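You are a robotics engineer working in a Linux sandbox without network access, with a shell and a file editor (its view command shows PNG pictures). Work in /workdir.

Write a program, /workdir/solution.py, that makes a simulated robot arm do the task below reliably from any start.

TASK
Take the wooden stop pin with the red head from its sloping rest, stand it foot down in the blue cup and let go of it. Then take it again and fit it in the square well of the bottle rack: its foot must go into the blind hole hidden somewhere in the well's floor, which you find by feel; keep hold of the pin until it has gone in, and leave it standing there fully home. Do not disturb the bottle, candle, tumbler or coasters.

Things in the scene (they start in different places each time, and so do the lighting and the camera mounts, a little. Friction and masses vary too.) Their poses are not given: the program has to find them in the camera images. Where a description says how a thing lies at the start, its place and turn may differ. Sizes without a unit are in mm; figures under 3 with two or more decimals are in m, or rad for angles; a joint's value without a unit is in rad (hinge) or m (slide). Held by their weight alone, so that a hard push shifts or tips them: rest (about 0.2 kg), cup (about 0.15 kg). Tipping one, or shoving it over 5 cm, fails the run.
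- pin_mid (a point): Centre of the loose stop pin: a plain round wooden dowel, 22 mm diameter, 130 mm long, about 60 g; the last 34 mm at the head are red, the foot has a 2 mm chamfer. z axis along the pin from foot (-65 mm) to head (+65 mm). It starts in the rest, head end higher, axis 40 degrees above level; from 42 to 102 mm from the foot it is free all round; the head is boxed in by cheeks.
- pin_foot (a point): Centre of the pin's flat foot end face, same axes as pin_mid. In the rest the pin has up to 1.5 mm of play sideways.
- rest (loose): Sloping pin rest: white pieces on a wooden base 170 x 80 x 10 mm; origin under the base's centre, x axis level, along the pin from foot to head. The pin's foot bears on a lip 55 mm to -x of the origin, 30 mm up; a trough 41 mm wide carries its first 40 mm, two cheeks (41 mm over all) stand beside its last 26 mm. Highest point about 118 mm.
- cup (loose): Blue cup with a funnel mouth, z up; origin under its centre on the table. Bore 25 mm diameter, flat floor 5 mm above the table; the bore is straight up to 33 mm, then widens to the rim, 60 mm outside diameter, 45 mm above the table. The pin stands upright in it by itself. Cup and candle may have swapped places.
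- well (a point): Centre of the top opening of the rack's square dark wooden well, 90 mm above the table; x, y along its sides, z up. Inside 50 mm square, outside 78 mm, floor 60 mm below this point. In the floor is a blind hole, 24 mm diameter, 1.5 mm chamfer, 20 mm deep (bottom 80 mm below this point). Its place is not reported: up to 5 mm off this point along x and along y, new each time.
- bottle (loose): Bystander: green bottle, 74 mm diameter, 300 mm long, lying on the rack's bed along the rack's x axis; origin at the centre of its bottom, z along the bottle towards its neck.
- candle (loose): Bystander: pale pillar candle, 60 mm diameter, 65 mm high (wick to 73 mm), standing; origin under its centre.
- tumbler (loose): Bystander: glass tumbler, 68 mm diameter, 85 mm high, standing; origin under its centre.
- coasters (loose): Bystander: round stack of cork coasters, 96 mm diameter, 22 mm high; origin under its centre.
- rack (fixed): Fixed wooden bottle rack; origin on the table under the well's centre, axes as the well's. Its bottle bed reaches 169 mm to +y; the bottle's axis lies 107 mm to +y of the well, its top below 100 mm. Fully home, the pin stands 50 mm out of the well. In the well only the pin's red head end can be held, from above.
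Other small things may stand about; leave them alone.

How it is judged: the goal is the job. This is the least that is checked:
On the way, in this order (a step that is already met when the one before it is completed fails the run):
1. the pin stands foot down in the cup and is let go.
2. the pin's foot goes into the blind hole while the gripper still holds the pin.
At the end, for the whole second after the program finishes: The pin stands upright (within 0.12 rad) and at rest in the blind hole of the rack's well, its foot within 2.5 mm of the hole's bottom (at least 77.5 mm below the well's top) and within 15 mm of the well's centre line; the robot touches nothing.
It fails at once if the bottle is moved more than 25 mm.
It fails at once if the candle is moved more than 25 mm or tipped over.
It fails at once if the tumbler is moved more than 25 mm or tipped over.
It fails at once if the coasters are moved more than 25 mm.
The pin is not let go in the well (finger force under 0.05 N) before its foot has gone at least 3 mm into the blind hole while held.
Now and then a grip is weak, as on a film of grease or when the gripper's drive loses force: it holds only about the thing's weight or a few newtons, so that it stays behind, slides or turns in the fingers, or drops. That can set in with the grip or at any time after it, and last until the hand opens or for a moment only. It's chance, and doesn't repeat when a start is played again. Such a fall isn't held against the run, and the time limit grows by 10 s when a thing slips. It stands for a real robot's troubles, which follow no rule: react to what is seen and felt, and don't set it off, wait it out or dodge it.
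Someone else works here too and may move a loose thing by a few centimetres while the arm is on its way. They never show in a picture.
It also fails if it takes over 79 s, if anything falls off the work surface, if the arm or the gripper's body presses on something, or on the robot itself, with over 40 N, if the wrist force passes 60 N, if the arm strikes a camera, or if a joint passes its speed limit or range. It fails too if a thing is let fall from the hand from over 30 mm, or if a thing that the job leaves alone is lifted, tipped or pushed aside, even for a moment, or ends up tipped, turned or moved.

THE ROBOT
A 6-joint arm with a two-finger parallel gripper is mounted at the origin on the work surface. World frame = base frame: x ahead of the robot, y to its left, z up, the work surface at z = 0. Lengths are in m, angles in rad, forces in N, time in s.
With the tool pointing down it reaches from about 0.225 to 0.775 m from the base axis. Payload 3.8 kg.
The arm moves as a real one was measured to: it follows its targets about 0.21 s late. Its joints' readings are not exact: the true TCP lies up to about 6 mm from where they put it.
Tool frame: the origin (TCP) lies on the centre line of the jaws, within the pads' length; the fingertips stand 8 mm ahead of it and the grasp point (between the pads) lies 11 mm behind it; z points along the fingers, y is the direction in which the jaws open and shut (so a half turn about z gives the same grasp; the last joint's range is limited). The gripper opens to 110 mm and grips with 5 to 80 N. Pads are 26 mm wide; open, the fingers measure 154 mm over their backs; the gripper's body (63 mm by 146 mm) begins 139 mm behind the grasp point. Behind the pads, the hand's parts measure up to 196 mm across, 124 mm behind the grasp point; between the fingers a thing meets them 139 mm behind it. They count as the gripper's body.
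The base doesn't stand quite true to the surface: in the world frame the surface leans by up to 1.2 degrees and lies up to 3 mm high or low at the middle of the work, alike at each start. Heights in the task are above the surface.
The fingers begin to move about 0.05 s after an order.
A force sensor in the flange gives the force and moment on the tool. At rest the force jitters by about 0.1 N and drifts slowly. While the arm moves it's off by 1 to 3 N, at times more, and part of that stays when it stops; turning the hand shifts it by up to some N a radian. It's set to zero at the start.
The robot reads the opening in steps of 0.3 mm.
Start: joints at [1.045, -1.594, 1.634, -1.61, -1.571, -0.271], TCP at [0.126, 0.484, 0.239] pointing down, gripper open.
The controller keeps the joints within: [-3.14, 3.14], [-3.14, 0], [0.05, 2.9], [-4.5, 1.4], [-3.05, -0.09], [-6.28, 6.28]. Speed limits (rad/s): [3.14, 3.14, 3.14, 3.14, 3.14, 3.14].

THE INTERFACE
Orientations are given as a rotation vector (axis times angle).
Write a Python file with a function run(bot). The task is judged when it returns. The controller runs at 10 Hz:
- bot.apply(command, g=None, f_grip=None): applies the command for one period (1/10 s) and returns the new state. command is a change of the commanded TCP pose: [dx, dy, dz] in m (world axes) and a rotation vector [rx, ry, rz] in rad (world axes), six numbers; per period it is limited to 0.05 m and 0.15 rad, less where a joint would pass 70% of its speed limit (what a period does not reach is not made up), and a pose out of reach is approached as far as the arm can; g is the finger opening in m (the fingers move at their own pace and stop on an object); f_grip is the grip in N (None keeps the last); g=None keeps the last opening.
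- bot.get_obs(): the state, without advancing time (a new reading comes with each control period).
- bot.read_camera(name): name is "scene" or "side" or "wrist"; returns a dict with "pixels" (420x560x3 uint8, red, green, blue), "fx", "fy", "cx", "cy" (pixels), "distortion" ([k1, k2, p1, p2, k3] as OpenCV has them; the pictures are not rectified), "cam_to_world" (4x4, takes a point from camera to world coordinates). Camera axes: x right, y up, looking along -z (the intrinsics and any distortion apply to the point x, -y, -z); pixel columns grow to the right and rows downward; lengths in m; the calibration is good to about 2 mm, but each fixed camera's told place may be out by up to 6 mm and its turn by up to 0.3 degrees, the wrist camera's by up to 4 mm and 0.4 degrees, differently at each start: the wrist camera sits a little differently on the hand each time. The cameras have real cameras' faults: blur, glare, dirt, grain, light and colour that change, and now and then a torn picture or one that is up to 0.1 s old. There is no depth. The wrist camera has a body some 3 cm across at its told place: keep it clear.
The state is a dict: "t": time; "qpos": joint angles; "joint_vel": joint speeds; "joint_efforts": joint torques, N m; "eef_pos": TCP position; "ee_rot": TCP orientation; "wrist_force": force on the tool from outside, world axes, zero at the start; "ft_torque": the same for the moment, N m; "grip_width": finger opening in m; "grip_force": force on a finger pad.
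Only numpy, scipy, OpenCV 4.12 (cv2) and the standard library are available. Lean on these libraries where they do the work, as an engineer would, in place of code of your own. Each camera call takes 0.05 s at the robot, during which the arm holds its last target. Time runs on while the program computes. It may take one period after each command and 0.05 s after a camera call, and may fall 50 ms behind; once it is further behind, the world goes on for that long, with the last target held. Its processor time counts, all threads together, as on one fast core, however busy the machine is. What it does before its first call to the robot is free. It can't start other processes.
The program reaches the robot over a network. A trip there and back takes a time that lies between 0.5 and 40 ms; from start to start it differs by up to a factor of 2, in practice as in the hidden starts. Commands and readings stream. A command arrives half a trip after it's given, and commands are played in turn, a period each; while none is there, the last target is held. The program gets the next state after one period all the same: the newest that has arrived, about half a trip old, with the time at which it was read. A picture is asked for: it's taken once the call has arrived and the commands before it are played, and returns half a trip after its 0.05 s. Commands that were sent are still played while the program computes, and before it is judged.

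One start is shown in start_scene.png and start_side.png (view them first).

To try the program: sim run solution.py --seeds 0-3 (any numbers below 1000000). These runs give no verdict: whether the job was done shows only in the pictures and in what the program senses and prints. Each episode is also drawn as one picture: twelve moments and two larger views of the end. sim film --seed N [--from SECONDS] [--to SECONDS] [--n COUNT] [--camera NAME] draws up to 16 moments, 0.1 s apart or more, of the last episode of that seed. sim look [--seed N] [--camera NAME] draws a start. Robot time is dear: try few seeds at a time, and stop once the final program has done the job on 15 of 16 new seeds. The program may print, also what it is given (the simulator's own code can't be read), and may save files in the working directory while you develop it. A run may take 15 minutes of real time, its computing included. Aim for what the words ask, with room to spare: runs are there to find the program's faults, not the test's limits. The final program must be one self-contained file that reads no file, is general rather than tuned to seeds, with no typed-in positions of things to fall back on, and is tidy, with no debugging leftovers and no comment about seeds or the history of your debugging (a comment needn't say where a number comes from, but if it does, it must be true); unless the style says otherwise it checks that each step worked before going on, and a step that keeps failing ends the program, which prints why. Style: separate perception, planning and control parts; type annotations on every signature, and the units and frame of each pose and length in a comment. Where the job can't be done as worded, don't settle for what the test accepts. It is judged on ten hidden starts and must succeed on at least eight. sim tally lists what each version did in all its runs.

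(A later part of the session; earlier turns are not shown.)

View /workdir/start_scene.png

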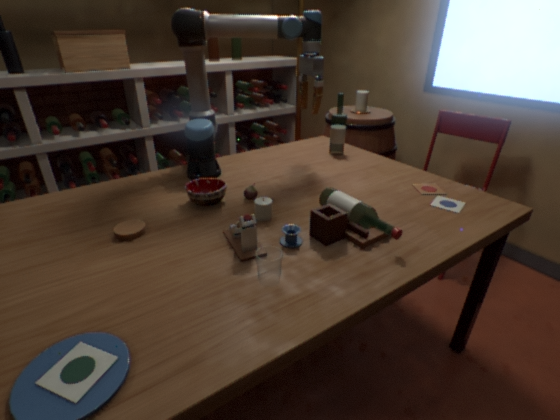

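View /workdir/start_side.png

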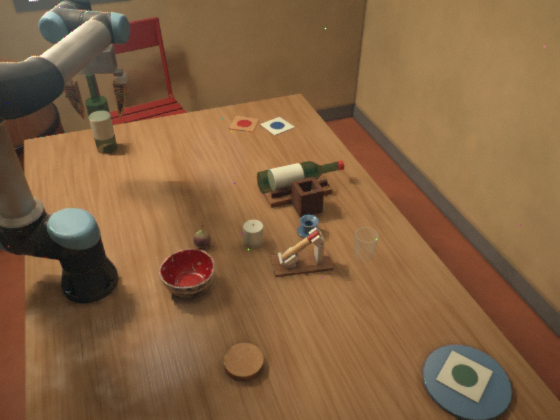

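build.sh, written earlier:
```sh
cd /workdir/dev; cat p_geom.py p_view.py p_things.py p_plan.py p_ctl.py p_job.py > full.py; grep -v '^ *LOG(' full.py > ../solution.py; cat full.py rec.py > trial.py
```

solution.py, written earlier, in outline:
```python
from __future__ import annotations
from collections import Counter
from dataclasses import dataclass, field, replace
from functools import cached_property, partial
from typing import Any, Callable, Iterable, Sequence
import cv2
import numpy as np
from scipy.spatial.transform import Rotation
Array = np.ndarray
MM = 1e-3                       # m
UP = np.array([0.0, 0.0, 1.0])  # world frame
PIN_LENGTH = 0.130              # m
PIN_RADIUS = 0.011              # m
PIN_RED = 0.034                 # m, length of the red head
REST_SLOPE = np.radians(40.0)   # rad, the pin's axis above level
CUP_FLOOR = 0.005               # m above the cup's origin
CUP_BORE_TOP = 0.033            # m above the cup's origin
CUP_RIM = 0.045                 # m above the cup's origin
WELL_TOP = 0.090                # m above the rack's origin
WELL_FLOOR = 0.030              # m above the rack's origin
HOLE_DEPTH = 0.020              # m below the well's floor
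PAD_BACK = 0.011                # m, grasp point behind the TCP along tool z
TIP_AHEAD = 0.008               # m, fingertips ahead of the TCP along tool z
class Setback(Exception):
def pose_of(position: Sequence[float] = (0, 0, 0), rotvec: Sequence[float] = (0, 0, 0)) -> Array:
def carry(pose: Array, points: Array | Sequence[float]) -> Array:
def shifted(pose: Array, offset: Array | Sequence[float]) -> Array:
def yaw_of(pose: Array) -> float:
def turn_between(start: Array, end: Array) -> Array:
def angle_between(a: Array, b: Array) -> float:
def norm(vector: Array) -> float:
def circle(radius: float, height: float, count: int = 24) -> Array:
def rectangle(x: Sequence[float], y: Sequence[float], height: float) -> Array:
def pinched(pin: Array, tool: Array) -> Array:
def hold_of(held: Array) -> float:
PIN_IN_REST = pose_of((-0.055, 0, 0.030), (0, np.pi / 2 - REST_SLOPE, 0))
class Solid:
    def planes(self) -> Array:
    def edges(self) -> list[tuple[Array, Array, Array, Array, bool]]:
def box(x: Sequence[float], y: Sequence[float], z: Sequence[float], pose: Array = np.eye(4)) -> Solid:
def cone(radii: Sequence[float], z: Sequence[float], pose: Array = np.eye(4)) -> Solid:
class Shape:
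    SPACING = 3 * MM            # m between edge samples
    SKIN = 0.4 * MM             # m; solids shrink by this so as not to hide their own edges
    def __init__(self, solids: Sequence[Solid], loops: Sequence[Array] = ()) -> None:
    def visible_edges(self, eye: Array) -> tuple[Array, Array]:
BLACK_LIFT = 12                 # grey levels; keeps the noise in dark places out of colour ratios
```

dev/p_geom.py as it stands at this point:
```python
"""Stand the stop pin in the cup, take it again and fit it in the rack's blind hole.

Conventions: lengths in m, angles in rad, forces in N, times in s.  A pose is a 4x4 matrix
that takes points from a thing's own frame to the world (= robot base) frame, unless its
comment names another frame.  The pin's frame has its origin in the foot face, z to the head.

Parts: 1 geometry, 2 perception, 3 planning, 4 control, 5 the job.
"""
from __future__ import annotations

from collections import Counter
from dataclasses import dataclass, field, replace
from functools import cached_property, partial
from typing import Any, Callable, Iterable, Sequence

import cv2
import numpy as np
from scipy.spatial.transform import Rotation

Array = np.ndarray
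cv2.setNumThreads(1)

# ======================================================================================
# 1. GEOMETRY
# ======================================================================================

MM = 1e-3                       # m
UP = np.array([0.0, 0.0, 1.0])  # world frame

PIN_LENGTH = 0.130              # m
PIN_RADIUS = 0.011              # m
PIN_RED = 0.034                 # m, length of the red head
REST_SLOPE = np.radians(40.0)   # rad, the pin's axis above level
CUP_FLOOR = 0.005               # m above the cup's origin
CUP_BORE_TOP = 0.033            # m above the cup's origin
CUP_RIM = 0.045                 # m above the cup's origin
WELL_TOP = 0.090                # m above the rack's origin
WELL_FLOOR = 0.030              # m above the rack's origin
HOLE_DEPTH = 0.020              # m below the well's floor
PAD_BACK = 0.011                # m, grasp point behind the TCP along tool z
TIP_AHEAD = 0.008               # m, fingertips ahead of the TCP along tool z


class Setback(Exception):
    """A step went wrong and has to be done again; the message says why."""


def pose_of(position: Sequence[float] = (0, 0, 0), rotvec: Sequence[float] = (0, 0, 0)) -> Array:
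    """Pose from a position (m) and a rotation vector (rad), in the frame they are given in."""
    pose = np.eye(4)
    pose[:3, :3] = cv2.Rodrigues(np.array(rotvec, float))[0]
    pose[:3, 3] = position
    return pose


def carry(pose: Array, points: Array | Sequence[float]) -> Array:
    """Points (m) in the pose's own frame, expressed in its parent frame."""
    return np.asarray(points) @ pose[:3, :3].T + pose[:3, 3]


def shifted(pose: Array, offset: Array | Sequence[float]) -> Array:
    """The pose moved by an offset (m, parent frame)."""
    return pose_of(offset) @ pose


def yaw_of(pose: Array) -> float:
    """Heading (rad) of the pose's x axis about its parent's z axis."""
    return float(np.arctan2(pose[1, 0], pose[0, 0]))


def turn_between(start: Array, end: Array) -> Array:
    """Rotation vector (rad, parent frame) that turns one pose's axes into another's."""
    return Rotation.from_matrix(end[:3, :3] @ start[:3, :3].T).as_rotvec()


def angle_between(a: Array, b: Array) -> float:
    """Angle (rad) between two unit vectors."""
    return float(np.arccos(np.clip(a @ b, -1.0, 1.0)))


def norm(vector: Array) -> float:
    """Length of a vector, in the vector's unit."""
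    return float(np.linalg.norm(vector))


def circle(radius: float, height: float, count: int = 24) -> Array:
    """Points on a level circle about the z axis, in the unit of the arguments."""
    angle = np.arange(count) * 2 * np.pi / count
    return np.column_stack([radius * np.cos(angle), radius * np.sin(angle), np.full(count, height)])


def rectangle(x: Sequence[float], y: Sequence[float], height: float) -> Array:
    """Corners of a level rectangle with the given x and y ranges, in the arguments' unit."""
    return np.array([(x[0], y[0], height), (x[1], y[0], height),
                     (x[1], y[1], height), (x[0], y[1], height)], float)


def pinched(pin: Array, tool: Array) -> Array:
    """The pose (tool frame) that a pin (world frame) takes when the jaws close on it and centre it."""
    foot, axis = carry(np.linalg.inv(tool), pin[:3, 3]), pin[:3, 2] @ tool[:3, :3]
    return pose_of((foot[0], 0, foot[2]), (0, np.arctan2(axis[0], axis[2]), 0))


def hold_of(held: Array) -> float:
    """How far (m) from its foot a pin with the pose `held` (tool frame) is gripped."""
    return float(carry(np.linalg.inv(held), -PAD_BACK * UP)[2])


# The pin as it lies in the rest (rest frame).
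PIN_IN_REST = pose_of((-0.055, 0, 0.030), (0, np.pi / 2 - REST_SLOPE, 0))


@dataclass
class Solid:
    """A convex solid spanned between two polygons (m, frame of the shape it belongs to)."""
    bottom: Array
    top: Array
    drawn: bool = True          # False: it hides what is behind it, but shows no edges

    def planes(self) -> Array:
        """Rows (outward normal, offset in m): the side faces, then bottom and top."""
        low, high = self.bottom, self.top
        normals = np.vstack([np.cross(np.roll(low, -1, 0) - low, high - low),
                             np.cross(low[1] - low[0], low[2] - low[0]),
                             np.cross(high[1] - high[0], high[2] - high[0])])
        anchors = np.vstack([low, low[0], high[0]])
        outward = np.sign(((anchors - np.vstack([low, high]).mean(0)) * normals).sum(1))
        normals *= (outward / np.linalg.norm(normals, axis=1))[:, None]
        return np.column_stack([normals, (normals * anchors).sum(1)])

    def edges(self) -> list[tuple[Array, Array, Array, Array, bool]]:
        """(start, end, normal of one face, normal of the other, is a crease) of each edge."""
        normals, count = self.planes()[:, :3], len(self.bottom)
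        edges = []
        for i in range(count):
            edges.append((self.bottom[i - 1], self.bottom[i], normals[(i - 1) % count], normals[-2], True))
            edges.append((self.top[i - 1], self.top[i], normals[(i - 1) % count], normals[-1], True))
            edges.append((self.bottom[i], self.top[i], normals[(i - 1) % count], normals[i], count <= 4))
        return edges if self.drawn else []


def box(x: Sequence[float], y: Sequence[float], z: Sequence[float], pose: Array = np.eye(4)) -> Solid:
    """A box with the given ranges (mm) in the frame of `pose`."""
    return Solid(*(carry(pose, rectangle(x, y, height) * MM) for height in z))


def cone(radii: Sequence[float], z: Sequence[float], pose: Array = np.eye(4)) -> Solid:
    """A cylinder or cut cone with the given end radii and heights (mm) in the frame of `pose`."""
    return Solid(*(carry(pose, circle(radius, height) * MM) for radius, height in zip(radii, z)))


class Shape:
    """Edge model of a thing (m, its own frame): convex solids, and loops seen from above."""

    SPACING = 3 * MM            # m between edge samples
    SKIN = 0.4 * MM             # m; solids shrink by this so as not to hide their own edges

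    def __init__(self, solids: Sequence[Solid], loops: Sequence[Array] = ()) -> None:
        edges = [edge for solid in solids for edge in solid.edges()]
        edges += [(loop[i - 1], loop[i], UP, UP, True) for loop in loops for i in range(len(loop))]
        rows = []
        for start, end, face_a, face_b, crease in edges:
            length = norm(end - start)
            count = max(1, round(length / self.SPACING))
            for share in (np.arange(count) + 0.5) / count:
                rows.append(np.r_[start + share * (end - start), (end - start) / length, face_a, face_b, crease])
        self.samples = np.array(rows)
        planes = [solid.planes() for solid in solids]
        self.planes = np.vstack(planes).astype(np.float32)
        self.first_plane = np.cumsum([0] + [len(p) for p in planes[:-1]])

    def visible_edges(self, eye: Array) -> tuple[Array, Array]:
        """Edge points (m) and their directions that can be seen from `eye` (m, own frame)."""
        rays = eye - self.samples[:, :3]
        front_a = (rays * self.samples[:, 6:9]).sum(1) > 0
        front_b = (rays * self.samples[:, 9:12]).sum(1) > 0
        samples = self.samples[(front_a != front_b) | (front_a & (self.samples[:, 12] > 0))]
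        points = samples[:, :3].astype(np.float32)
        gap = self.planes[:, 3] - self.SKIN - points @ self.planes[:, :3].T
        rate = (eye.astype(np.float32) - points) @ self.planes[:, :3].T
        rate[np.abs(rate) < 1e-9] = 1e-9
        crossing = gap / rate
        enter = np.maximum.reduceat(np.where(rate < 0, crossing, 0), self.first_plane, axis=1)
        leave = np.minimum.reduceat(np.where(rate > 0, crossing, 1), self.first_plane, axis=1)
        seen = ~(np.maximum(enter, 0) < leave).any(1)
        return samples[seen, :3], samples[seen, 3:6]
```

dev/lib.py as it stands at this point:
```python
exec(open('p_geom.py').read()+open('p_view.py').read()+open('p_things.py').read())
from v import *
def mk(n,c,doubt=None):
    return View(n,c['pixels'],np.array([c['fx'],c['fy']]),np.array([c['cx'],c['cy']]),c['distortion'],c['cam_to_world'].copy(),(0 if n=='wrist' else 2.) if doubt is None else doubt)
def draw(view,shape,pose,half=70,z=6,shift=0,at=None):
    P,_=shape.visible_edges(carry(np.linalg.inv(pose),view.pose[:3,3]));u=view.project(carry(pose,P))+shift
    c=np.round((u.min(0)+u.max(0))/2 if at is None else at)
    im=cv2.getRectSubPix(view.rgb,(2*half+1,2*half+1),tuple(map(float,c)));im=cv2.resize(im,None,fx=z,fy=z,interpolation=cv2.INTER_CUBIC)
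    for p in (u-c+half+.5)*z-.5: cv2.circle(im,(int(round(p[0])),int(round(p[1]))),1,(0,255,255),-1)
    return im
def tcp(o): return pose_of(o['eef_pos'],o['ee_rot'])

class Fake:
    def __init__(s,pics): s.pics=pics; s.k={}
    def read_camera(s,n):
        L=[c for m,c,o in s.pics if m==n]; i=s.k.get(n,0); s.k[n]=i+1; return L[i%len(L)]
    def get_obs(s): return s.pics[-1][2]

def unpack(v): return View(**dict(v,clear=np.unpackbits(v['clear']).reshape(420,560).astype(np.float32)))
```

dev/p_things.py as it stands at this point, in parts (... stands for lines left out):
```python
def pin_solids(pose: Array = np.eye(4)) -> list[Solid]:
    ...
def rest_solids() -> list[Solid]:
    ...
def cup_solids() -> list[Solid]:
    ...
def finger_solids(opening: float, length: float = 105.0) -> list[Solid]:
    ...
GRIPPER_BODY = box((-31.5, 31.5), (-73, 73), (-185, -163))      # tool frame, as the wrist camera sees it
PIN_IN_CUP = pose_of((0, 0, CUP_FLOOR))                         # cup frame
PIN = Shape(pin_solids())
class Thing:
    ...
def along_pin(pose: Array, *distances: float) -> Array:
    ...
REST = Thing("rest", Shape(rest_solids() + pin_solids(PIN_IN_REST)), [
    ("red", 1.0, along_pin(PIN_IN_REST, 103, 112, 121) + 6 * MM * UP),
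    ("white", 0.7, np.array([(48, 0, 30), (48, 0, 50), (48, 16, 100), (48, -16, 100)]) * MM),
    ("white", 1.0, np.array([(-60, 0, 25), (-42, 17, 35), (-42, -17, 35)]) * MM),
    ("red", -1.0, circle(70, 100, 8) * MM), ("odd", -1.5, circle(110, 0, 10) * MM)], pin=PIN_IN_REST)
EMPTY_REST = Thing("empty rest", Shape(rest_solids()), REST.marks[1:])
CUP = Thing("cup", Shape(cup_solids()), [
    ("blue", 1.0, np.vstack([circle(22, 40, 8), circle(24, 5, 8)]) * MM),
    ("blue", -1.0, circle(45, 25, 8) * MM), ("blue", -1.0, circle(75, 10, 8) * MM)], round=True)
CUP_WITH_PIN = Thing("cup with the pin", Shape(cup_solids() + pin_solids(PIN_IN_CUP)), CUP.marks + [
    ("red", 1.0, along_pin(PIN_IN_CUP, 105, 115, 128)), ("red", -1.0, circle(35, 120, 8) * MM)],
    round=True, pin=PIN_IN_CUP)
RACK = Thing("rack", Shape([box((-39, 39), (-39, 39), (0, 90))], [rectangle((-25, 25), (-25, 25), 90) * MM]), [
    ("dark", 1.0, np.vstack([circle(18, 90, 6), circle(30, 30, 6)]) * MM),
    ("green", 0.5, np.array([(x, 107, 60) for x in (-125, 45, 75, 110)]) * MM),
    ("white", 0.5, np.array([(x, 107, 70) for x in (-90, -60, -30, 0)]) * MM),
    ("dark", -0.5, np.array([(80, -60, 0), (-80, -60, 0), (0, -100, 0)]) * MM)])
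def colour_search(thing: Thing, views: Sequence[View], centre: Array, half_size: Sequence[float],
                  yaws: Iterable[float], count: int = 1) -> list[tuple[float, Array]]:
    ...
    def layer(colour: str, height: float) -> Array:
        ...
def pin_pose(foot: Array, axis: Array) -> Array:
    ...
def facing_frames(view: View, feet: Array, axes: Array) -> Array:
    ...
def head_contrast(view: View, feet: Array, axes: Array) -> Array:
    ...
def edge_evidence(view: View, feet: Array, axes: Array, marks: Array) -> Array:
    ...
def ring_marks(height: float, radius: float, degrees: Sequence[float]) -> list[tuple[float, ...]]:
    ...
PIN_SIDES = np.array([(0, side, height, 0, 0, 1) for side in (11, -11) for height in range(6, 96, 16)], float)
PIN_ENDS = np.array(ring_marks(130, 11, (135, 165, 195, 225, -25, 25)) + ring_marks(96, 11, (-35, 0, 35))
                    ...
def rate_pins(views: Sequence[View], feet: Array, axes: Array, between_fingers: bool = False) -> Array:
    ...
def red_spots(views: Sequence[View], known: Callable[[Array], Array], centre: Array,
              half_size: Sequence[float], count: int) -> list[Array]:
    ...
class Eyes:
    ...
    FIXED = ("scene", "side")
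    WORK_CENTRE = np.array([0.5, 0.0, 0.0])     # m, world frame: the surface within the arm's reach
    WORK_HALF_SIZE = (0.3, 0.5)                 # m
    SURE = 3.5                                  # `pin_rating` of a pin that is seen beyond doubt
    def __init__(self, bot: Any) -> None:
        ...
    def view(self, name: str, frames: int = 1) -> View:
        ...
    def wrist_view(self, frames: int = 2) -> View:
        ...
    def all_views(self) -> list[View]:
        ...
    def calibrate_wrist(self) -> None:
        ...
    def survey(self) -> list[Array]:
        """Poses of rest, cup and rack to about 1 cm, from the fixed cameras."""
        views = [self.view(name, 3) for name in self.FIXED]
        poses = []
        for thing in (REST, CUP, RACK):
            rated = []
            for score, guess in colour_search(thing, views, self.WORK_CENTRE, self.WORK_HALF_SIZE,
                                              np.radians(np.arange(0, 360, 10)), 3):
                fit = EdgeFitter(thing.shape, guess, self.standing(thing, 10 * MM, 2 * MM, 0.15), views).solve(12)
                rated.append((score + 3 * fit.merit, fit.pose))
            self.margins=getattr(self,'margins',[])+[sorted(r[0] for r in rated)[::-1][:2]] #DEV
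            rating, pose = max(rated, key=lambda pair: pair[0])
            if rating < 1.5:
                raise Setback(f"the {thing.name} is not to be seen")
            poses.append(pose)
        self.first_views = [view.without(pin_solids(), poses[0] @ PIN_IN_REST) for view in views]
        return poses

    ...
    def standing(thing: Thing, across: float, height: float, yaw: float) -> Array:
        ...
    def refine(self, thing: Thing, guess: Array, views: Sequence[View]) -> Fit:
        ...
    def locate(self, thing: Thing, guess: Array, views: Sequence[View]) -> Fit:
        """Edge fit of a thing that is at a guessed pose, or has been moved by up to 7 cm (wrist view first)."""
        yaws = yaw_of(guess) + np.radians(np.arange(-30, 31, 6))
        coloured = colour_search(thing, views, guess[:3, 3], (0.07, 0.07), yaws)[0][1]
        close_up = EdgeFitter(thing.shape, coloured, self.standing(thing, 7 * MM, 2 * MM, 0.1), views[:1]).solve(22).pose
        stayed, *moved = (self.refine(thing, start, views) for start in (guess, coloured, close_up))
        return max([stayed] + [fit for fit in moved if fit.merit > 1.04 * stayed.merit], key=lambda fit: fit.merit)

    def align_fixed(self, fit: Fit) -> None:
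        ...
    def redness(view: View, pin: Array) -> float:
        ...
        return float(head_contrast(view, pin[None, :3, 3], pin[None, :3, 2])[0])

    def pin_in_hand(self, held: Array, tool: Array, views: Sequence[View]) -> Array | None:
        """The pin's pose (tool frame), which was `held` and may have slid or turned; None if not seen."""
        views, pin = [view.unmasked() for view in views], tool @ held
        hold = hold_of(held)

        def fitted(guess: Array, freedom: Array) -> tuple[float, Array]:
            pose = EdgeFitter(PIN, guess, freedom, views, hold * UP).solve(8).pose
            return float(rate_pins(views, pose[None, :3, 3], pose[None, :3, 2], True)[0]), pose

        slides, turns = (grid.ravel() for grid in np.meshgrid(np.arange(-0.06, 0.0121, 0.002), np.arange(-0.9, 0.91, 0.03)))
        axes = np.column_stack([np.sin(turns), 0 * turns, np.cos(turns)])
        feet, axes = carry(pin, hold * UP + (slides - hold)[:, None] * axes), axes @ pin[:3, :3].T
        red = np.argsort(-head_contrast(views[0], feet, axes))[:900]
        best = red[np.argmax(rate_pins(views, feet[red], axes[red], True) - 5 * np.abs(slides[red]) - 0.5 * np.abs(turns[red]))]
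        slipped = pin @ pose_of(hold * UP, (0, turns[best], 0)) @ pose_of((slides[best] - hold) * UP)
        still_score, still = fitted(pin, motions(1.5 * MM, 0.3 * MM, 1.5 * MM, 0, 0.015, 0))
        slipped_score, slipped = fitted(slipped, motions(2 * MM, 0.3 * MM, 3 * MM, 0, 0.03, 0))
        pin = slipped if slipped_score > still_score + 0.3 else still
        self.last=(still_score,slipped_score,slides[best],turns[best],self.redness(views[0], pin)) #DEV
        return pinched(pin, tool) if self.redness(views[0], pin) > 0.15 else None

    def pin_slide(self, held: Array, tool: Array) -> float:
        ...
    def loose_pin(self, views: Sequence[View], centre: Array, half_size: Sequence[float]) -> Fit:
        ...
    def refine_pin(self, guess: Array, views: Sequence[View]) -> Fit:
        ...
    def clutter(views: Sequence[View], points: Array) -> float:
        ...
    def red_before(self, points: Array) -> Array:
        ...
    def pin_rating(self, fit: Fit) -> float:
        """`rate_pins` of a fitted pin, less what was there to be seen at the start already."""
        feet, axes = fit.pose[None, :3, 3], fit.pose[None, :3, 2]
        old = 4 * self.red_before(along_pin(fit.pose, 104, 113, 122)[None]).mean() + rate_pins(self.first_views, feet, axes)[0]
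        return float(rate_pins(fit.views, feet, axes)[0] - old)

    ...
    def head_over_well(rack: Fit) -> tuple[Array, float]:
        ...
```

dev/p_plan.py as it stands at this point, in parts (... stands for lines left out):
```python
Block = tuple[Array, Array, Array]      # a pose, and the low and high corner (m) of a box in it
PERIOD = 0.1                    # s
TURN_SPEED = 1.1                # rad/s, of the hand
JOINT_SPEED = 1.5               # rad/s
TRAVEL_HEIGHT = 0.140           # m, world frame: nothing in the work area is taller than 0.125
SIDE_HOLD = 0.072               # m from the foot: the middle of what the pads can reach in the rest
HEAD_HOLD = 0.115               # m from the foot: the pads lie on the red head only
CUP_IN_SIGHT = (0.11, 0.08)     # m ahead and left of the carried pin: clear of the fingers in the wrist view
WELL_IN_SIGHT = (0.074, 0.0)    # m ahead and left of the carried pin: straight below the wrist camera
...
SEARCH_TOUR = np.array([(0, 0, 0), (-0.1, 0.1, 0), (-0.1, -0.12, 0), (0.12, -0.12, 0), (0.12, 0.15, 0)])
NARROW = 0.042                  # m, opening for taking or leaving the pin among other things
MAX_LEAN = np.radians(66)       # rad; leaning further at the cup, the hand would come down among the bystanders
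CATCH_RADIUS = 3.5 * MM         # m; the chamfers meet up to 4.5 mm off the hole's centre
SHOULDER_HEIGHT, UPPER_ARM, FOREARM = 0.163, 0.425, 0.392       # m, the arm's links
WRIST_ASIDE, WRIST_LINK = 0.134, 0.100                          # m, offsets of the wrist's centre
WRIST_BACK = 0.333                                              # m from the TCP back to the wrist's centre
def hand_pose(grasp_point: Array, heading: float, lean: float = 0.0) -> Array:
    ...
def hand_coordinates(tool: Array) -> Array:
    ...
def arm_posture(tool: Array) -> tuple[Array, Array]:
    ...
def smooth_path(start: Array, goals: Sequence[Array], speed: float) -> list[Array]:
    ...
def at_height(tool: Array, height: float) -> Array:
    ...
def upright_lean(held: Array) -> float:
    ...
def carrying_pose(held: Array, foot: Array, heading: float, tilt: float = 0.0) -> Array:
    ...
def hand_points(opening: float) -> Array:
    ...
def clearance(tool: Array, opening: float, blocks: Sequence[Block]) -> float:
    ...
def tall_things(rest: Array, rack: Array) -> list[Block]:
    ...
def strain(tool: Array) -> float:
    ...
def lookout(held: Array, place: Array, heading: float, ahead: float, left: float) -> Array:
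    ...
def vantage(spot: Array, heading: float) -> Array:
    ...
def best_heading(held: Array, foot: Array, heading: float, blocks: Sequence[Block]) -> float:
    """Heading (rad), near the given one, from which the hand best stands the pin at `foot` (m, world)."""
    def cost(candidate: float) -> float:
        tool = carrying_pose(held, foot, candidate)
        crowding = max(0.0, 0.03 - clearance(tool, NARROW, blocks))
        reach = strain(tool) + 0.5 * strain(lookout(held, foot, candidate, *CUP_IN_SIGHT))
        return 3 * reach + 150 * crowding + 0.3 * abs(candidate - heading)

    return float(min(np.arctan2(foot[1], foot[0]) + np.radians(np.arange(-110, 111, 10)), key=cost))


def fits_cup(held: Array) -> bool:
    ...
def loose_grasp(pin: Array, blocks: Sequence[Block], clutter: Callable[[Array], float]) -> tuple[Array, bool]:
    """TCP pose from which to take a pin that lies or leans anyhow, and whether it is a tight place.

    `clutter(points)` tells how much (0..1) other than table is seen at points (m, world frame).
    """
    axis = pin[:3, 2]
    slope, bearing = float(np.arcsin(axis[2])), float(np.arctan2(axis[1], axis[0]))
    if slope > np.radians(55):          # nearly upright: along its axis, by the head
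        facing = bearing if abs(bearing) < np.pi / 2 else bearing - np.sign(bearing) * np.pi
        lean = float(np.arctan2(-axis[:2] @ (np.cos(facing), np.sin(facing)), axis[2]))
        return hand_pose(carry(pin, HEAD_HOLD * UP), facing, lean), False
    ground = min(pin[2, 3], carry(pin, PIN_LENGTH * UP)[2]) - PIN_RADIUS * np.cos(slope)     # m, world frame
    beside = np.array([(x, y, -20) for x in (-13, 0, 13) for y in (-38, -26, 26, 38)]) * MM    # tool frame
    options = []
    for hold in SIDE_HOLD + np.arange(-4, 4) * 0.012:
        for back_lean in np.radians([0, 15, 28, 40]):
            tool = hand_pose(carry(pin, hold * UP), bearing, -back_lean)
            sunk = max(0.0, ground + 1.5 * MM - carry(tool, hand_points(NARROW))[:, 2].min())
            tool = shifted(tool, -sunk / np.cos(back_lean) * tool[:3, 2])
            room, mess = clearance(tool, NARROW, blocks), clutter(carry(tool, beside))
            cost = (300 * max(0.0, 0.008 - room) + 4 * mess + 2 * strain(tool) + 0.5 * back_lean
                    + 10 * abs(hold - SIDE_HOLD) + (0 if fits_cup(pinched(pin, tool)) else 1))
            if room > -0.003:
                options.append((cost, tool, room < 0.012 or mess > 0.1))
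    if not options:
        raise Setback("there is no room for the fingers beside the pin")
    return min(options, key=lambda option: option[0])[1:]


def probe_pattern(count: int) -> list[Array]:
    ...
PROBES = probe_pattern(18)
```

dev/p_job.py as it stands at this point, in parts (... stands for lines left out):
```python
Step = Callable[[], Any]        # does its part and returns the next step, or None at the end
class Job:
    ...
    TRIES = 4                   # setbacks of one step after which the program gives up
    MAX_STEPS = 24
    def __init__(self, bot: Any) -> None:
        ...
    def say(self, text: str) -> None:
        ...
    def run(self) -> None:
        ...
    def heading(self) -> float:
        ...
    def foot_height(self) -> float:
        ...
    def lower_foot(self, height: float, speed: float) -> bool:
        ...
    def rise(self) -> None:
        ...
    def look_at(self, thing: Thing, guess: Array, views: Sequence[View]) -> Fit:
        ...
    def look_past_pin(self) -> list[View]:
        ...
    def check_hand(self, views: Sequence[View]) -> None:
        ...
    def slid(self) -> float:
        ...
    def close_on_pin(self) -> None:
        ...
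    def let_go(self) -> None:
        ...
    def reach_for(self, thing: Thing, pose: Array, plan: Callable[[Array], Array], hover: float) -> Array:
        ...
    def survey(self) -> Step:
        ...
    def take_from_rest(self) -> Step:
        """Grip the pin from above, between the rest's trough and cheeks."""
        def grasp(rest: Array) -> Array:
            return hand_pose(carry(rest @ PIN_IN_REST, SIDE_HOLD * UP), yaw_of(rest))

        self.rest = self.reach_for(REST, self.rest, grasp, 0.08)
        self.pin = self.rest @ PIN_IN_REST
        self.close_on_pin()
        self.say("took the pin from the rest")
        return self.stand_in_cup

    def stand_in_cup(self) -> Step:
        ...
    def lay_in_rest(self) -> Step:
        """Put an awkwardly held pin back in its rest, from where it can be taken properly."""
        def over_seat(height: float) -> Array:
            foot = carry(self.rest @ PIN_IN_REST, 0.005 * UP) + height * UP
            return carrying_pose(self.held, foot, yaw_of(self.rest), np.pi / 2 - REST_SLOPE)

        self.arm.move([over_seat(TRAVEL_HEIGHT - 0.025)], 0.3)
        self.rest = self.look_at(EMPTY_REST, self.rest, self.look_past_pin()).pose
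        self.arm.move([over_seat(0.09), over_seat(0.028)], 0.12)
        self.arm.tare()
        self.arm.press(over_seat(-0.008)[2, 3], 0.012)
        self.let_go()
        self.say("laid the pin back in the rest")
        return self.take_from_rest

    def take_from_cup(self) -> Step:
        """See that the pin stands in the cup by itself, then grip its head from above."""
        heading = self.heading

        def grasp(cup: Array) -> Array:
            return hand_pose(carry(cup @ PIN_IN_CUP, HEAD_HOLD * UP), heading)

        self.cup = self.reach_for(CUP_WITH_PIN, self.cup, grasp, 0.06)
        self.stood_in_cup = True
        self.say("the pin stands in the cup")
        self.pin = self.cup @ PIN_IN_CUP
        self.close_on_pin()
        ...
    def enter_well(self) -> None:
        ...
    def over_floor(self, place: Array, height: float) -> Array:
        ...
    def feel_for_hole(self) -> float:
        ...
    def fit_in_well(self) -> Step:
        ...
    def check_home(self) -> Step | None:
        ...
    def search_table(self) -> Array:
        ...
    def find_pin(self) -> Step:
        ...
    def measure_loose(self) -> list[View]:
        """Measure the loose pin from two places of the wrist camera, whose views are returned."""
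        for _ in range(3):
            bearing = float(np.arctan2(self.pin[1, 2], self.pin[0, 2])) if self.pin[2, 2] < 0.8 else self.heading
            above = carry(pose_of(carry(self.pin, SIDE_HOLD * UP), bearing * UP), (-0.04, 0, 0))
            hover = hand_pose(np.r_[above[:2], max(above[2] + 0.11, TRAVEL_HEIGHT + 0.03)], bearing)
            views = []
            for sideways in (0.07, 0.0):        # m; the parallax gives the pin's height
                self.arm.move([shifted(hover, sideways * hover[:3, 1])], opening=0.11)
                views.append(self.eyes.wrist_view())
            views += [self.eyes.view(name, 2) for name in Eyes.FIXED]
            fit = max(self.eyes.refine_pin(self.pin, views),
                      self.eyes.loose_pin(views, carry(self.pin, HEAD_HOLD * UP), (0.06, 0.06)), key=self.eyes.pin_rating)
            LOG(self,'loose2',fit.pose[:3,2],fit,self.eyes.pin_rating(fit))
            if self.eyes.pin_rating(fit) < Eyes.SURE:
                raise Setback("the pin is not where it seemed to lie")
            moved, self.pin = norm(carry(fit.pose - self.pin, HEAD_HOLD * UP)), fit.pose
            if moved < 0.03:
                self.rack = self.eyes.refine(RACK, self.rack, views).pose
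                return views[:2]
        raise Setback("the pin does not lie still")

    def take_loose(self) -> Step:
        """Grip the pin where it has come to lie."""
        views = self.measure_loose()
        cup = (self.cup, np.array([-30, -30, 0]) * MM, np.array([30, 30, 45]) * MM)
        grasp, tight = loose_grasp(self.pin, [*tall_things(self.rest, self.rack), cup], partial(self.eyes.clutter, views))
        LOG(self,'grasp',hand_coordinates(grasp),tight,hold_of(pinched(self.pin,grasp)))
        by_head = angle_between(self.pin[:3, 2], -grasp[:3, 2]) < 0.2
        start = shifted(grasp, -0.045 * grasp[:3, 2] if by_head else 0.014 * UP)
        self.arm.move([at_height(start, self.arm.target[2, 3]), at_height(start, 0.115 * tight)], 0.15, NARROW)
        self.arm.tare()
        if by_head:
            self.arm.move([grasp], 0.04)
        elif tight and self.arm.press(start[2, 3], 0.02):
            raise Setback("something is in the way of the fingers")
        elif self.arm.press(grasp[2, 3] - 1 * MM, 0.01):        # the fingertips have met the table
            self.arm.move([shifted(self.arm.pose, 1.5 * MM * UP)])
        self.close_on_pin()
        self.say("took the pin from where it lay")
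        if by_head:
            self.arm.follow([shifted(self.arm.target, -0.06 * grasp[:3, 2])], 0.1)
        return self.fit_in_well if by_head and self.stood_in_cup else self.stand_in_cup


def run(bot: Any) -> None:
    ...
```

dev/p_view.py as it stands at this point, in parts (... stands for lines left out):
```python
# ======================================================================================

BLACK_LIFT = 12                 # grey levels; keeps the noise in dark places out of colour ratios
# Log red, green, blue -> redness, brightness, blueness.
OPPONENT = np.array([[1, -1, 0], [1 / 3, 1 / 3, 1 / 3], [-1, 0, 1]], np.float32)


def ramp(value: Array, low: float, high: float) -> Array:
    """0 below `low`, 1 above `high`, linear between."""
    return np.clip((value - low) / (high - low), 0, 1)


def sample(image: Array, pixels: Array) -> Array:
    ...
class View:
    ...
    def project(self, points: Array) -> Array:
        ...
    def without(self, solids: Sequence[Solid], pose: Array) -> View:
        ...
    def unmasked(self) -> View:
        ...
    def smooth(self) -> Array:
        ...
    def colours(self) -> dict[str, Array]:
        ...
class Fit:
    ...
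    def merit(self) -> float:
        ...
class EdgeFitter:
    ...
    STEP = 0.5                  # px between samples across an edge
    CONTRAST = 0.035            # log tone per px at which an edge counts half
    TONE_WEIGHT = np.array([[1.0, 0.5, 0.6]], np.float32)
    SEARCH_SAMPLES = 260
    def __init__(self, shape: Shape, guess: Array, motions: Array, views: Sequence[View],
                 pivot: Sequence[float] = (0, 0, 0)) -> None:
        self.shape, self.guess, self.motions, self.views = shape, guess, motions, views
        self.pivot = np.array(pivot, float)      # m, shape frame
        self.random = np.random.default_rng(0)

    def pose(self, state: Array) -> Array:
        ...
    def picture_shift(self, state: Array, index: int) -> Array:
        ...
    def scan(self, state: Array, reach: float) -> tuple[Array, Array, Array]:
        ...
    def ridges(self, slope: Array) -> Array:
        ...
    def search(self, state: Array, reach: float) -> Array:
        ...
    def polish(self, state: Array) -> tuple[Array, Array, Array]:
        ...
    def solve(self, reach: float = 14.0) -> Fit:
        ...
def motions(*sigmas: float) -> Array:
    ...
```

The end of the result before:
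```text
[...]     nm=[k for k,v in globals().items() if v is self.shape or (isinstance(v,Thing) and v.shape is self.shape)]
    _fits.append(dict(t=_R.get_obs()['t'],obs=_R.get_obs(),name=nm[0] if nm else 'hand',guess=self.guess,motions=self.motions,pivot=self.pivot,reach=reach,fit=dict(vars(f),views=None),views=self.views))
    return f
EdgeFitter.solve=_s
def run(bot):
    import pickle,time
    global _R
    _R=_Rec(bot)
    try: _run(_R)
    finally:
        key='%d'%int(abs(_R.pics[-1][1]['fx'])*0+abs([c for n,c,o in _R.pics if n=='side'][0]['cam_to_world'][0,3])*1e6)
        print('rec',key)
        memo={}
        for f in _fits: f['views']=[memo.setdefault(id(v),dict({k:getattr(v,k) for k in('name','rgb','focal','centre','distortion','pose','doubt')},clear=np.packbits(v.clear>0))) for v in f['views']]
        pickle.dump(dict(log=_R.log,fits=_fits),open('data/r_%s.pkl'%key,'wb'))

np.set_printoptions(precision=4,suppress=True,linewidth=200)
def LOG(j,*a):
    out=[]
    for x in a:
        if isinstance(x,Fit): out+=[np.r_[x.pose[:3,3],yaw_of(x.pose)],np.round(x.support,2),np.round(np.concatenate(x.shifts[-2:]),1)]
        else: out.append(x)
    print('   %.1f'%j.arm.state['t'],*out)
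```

```bash
cd /workdir/dev && python - <<'E'
def sub(f,a,b,n=1):
    s=open(f).read(); assert s.count(a)==n,(f,a,s.count(a)); open(f,'w').write(s.replace(a,b))
sub('p_geom.py','from typing import','from operator import attrgetter, itemgetter\nfrom typing import')
sub('p_things.py','key=lambda pair: pair[0]','key=itemgetter(0)')
sub('p_things.py','key=lambda fit: fit.merit','key=attrgetter("merit")')
sub('p_plan.py','key=lambda option: option[0]','key=itemgetter(0)')
sub('p_job.py','key=lambda pair: pair[0]','key=itemgetter(0)')
sub('p_things.py','''        close_up = EdgeFitter(thing.shape, coloured, self.standing(thing, 7 * MM, 2 * MM, 0.1), views[:1]).solve(22).pose
''','''        freedom = self.standing(thing, 7 * MM, 2 * MM, 0.1)
        close_up = EdgeFitter(thing.shape, coloured, freedom, views[:1]).solve(22).pose
''')
sub('p_things.py','''        slides, turns = (grid.ravel() for grid in np.meshgrid(np.arange(-0.06, 0.0121, 0.002), np.arange(-0.9, 0.91, 0.03)))
''','''        slides, turns = (grid.ravel() for grid in np.meshgrid(np.arange(-0.06, 0.0121, 0.002),     # m
                                                              np.arange(-0.9, 0.91, 0.03)))       # rad
''')
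sub('p_things.py','''        best = red[np.argmax(rate_pins(views, feet[red], axes[red], True) - 5 * np.abs(slides[red]) - 0.5 * np.abs(turns[red]))]
''','''        unlikely = 5 * np.abs(slides[red]) + 0.5 * np.abs(turns[red])
        best = red[np.argmax(rate_pins(views, feet[red], axes[red], True) - unlikely)]
''')
sub('p_things.py','''        old = 4 * self.red_before(along_pin(fit.pose, 104, 113, 122)[None]).mean() + rate_pins(self.first_views, feet, axes)[0]
        return float(rate_pins(fit.views, feet, axes)[0] - old)
''','''        was_red = self.red_before(along_pin(fit.pose, 104, 113, 122)[None]).mean()
        return float(rate_pins(fit.views, feet, axes)[0] - rate_pins(self.first_views, feet, axes)[0] - 4 * was_red)
''')
sub('p_things.py','''        def fitted(guess: Array, freedom: Array) -> tuple[float, Array]:
''','''        def fitted(guess: Array, freedom: Array) -> tuple[float, Array]:
            """Rating and pose (world frame) of the pin, fitted about a guessed pose along given motions."""
''')
sub('p_job.py','''            fit = max(self.eyes.refine_pin(self.pin, views),
                      self.eyes.loose_pin(views, carry(self.pin, HEAD_HOLD * UP), (0.06, 0.06)), key=self.eyes.pin_rating)
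''','''            nearby = self.eyes.loose_pin(views, carry(self.pin, HEAD_HOLD * UP), (0.06, 0.06))
            fit = max(self.eyes.refine_pin(self.pin, views), nearby, key=self.eyes.pin_rating)
''')
sub('p_job.py','''        grasp, tight = loose_grasp(self.pin, [*tall_things(self.rest, self.rack), cup], partial(self.eyes.clutter, views))
''','''        blocks = [*tall_things(self.rest, self.rack), cup]
        grasp, tight = loose_grasp(self.pin, blocks, partial(self.eyes.clutter, views))
''')
sub('p_job.py','''        def grasp(rest: Array) -> Array:
''','''        def grasp(rest: Array) -> Array:
            """TCP pose for the rest's pose (both world frame)."""
''')
sub('p_job.py','''        def grasp(cup: Array) -> Array:
''','''        def grasp(cup: Array) -> Array:
            """TCP pose for the cup's pose (both world frame)."""
''')
sub('p_job.py','''        def over_seat(height: float) -> Array:
''','''        def over_seat(height: float) -> Array:
            """TCP pose (world frame) with the pin `height` (m) above its seat in the rest."""
''')
sub('p_plan.py','''    def cost(candidate: float) -> float:
''','''    def cost(candidate: float) -> float:
        """Penalty of a heading (rad) for strain, crowding and the turn it takes."""
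''')
sub('p_geom.py','''comment names another frame.  The pin's frame has its origin in the foot face, z to the head.
''','''comment names another frame.  The pin's frame has its origin in the foot face, z to the head.
`held` is always the pin's pose in the tool frame, `tool` the TCP's pose in the world frame.
''')
sub('p_geom.py','''    def __init__(self, solids: Sequence[Solid], loops: Sequence[Array] = ()) -> None:
''','''    def __init__(self, solids: Sequence[Solid], loops: Sequence[Array] = ()) -> None:
        """Sample the edges of solids and of level polygons (m, the shape's frame)."""
''')
sub('p_view.py','''                 pivot: Sequence[float] = (0, 0, 0)) -> None:
''','''                 pivot: Sequence[float] = (0, 0, 0)) -> None:
        """`guess` is a pose (world frame); `motions` has one twist (m, rad; shape frame) per row."""
''')
sub('p_view.py','def ramp(value: Array, low: float, high: float) -> Array:','def ramp(value: Array, low: float, high: float) -> Array:')
E
sh build.sh; python lint.py; cd /workdir; export OPENBLAS_NUM_THREADS=1; python -c "import solution"; sim tally | tail -30
```

```bash
cd /workdir; time sim run solution.py --seeds 100-103
```

```text
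unused import annotations
unused def __init__
unused def __init__
unused def __init__
no doc __init__ 611
unused def __init__
no doc __init__ 1010
unused def __init__
no doc __init__ 1122
lambda 221
version 1, dev/explore1.py: 1 runs, on seeds 0; peak wrist force 1 N, highest fall 0 mm, largest shift of a thing to be left alone 0 mm
version 2, dev/explore2.py: 24 runs, on seeds 0-23; peak wrist force 0 N, highest fall 0 mm, largest shift of a thing to be left alone 0 mm
version 3, dev/explore3.py: 1 runs, on seeds 3; peak wrist force 2 N, highest fall 0 mm, largest shift of a thing to be left alone 0 mm
version 4, dev/trial.py: 1 runs, on seeds 3; peak wrist force 27 N, highest fall 0 mm, largest shift of a thing to be left alone 0 mm
version 5, dev/trial.py: 4 runs, on seeds 0-3; peak wrist force 15 N, highest fall 30 mm, largest shift of a thing to be left alone 0 mm
version 6, dev/trial.py: 8 runs, on seeds 1-8; peak wrist force 16 N, highest fall 0 mm, largest shift of a thing to be left alone 0 mm
version 7, dev/inj.py: 4 runs, on seeds 1,5-7; peak wrist force 20 N, highest fall 98 mm, largest shift of a thing to be left alone 34 mm
version 8, dev/inj.py: 4 runs, on seeds 3,5-6,8; peak wrist force 17 N, highest fall 121 mm, largest shift of a thing to be left alone 6 mm
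version 9, dev/inj.py: 4 runs, on seeds 1-2,6-7; peak wrist force 66 N, highest fall 107 mm, largest shift of a thing to be left alone 25 mm
version 10, dev/inj.py: 4 runs, on seeds 1,4,6-7; peak wrist force 22 N, highest fall 108 mm, largest shift of a thing to be left alone 18 mm
The program as it stands hasn't run.
```

```text
seed 100: ran (35.95 s, 0.71 s of it while the program computed)
  peaks (forces smoothed over 0.04 s; joint_speed as a share of its limit): {'wrist_N': 11.86, 'joint_speed': 0.47}
  printed:
      6.2 s  took the pin from the rest
     21.2 s  the pin stands in the cup
     32.5 s  the pin went 18 mm into the hole
     34.3 s  done: the pin stands in the hole
seed 101: ran (39.28 s, 0.64 s of it while the program computed)
  peaks (forces smoothed over 0.04 s; joint_speed as a share of its limit): {'wrist_N': 14.43, 'joint_speed': 0.43}
  printed:
      6.4 s  took the pin from the rest
     20.9 s  the pin stands in the cup
     35.9 s  the pin went 20 mm into the hole
     37.7 s  done: the pin stands in the hole
seed 102: ran (36.13 s, 0.68 s of it while the program computed)
  peaks (forces smoothed over 0.04 s; joint_speed as a share of its limit): {'wrist_N': 16.68, 'joint_speed': 0.47}; upsets: ['cup was moved 26 mm at 8.6 s']
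  printed:
      6.6 s  took the pin from the rest
     21.3 s  the pin stands in the cup
     32.7 s  the pin went 18 mm into the hole
     34.5 s  done: the pin stands in the hole
seed 103: ran (41.28 s, 0.68 s of it while the program computed)
  peaks (forces smoothed over 0.04 s; joint_speed as a share of its limit): {'wrist_N': 14.51, 'joint_speed': 0.43}; upsets: ['cup was moved 18 mm at 2.6 s']
  printed:
      6.6 s  took the pin from the rest
     21.3 s  the pin stands in the cup
     37.9 s  the pin went 20 mm into the hole
     39.7 s  done: the pin stands in the hole
seed 100 drawn, picture: /workdir/pics/film_59_100.png
seed 101 drawn, picture: /workdir/pics/film_59_101.png
seed 102 drawn, picture: /workdir/pics/film_59_102.png
seed 103 drawn, picture: /workdir/pics/film_59_103.png
4 run

real	4m0.205s
user	0m0.059s
sys	0m0.015s
```

View /workdir/pics/film_59_102.png

```bash
cd /workdir; grep -l "INJECTED" /tmp/bash_jobs.*/*/stdout dev/*.log dev/*.txt 2>/dev/null | xargs ls -tr | tail -8; ls -t pics | head -30; grep -h -B1 "peaks" $(grep -l "INJECTED" /tmp/bash_jobs.*/*/stdout dev/*.log dev/*.txt 2>/dev/null | xargs ls -tr) | cut -c1-400
```

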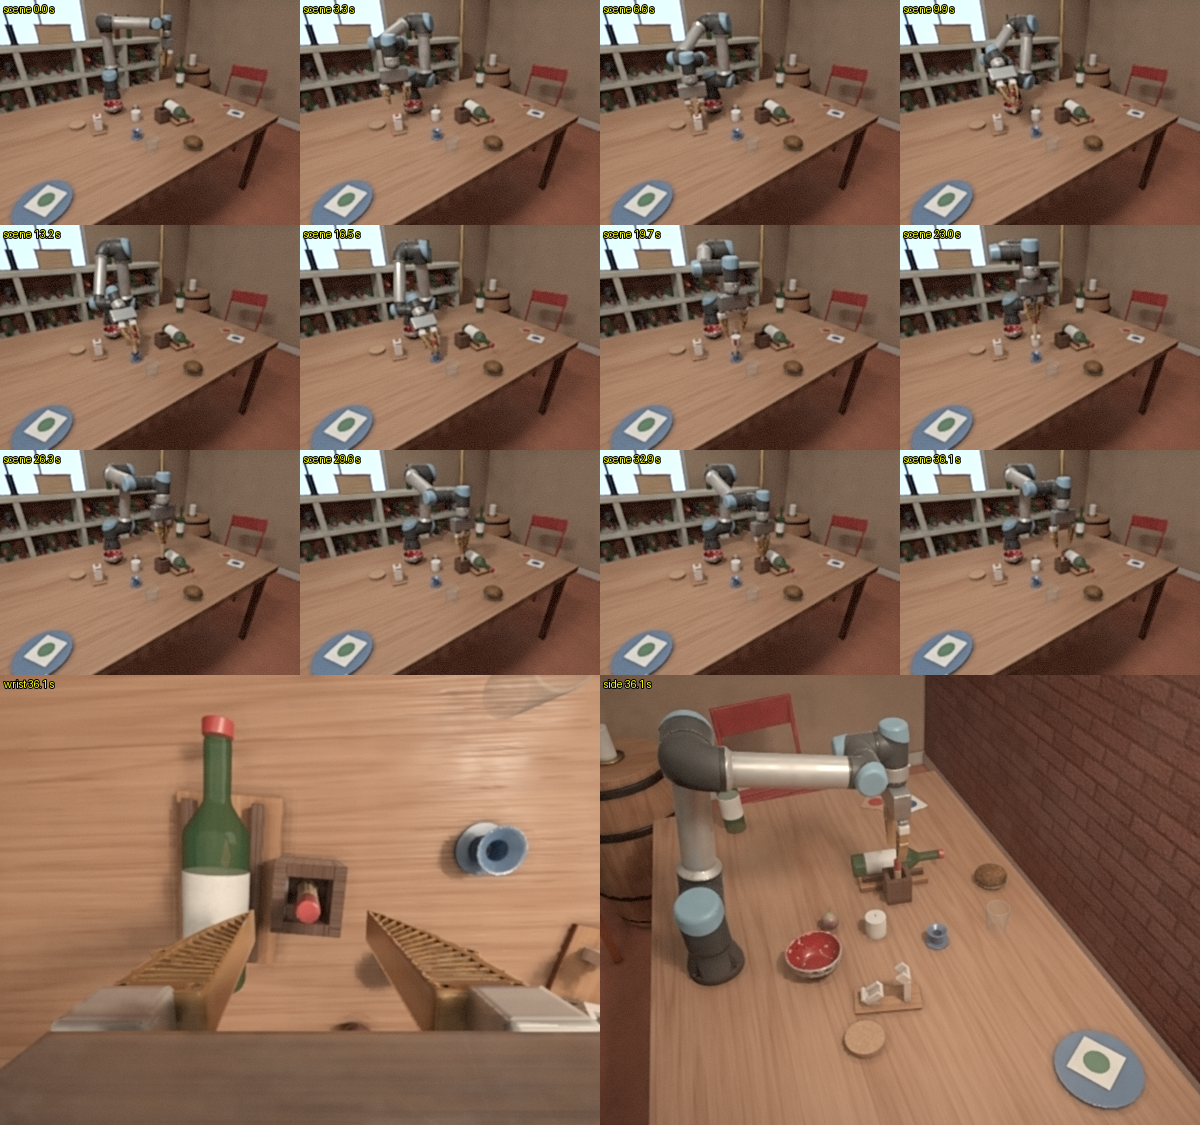

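```text
start_side.png
start_scene.png
data
dev
solution.py
pics
film_59_103.png
film_59_102.png
film_59_101.png
film_59_100.png
film_55_7.png
film_55_6.png
film_55_4.png
film_55_1.png
t.png
part_1_1.png
film_51_7.png
film_51_6.png
film_51_2.png
film_51_1.png
film_47_8.png
film_47_6.png
film_47_5.png
film_47_3.png
part_0_6.png
film_43_7.png
film_43_6.png
film_43_5.png
film_43_1.png
film_39_8.png
film_39_7.png
film_39_6.png
film_39_5.png
film_39_4.png
film_39_3.png
film_39_2.png
    def ridges(self, slope: Array) -> Array:
        """Keep the peaks of each row of tone slopes, graded from 0 to 1 by their contrast."""
grep: data: Is a directory
grep: dev: Is a directory
grep: pics: Is a directory
```

View /workdir/pics/film_55_1.png

View /workdir/pics/film_55_6.png

```bash
cd /workdir; ls -lt dev/data/r_* | head; ls /tmp/bash_jobs.*/ | wc -l; sim tally --help 2>&1 | head -20; tail -3 dev/inj.py
```

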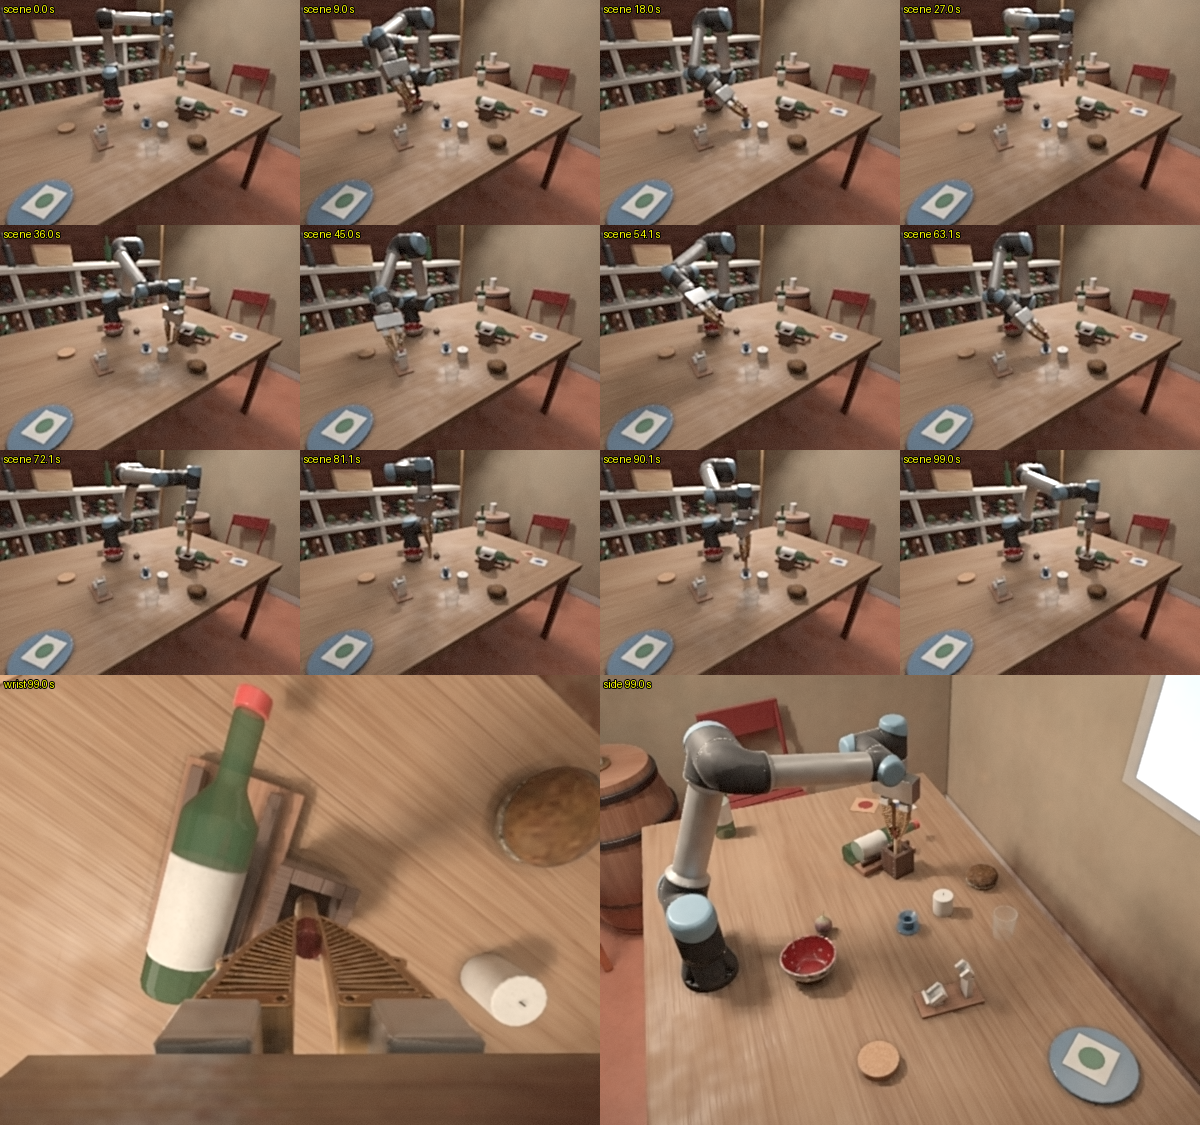

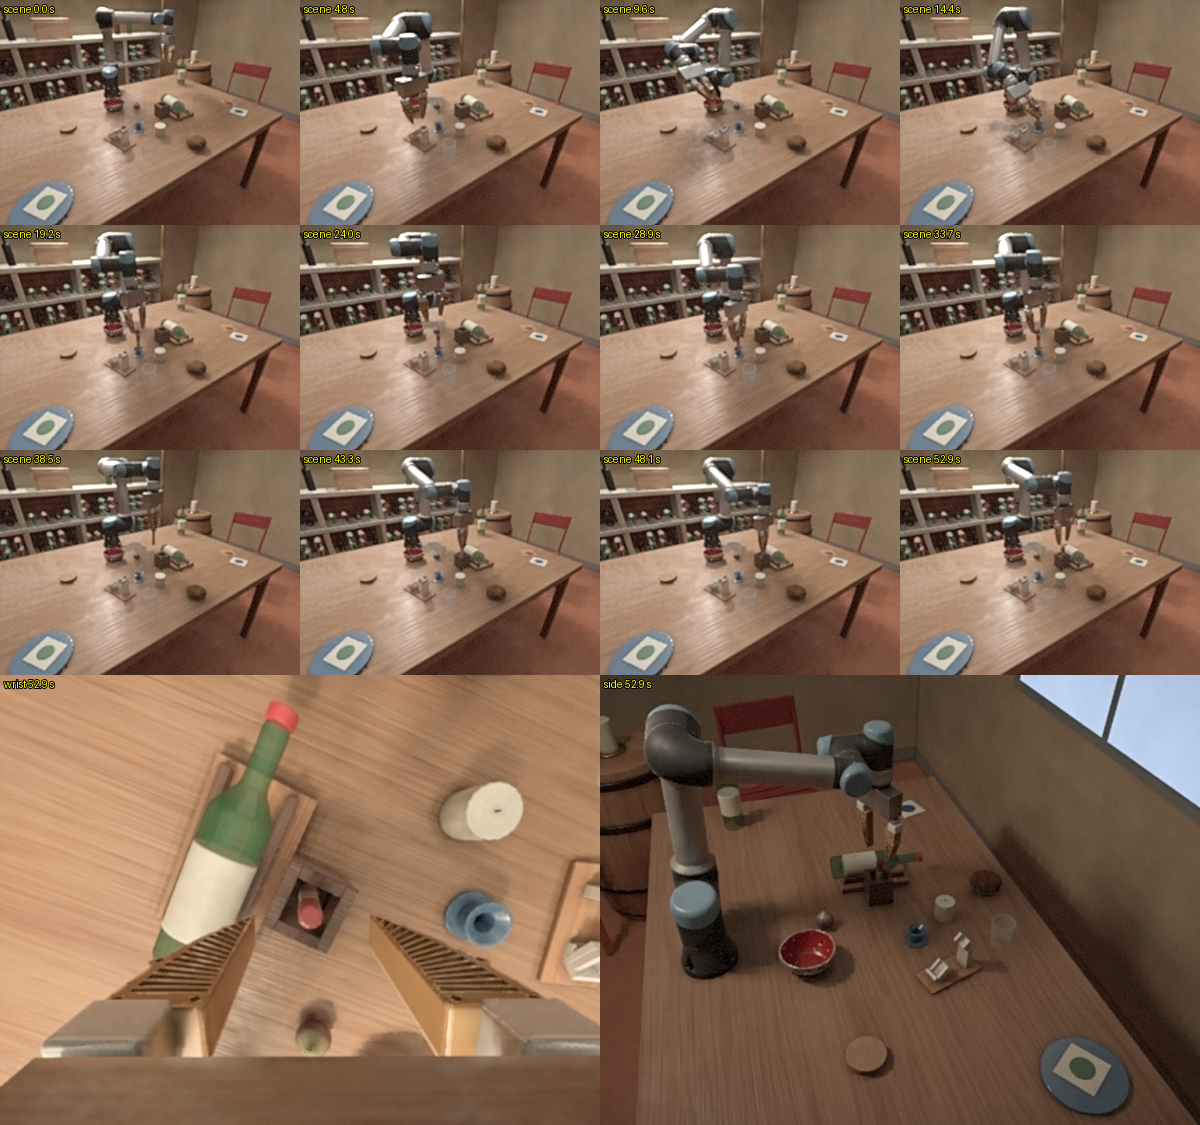

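```text
1
usage: sim tally [-h] [program]

positional arguments:
  program

options:
  -h, --help  show this help message and exit
        else: out.append(x)
    print('   %.1f'%j.arm.state['t'],*out)
INJECT={153848:(2,1.7),135914:(2,6.6,'weak'),168076:(1,1.6),152859:(2,1.5)}
ls: cannot access 'dev/data/r_*': No such file or directory
```

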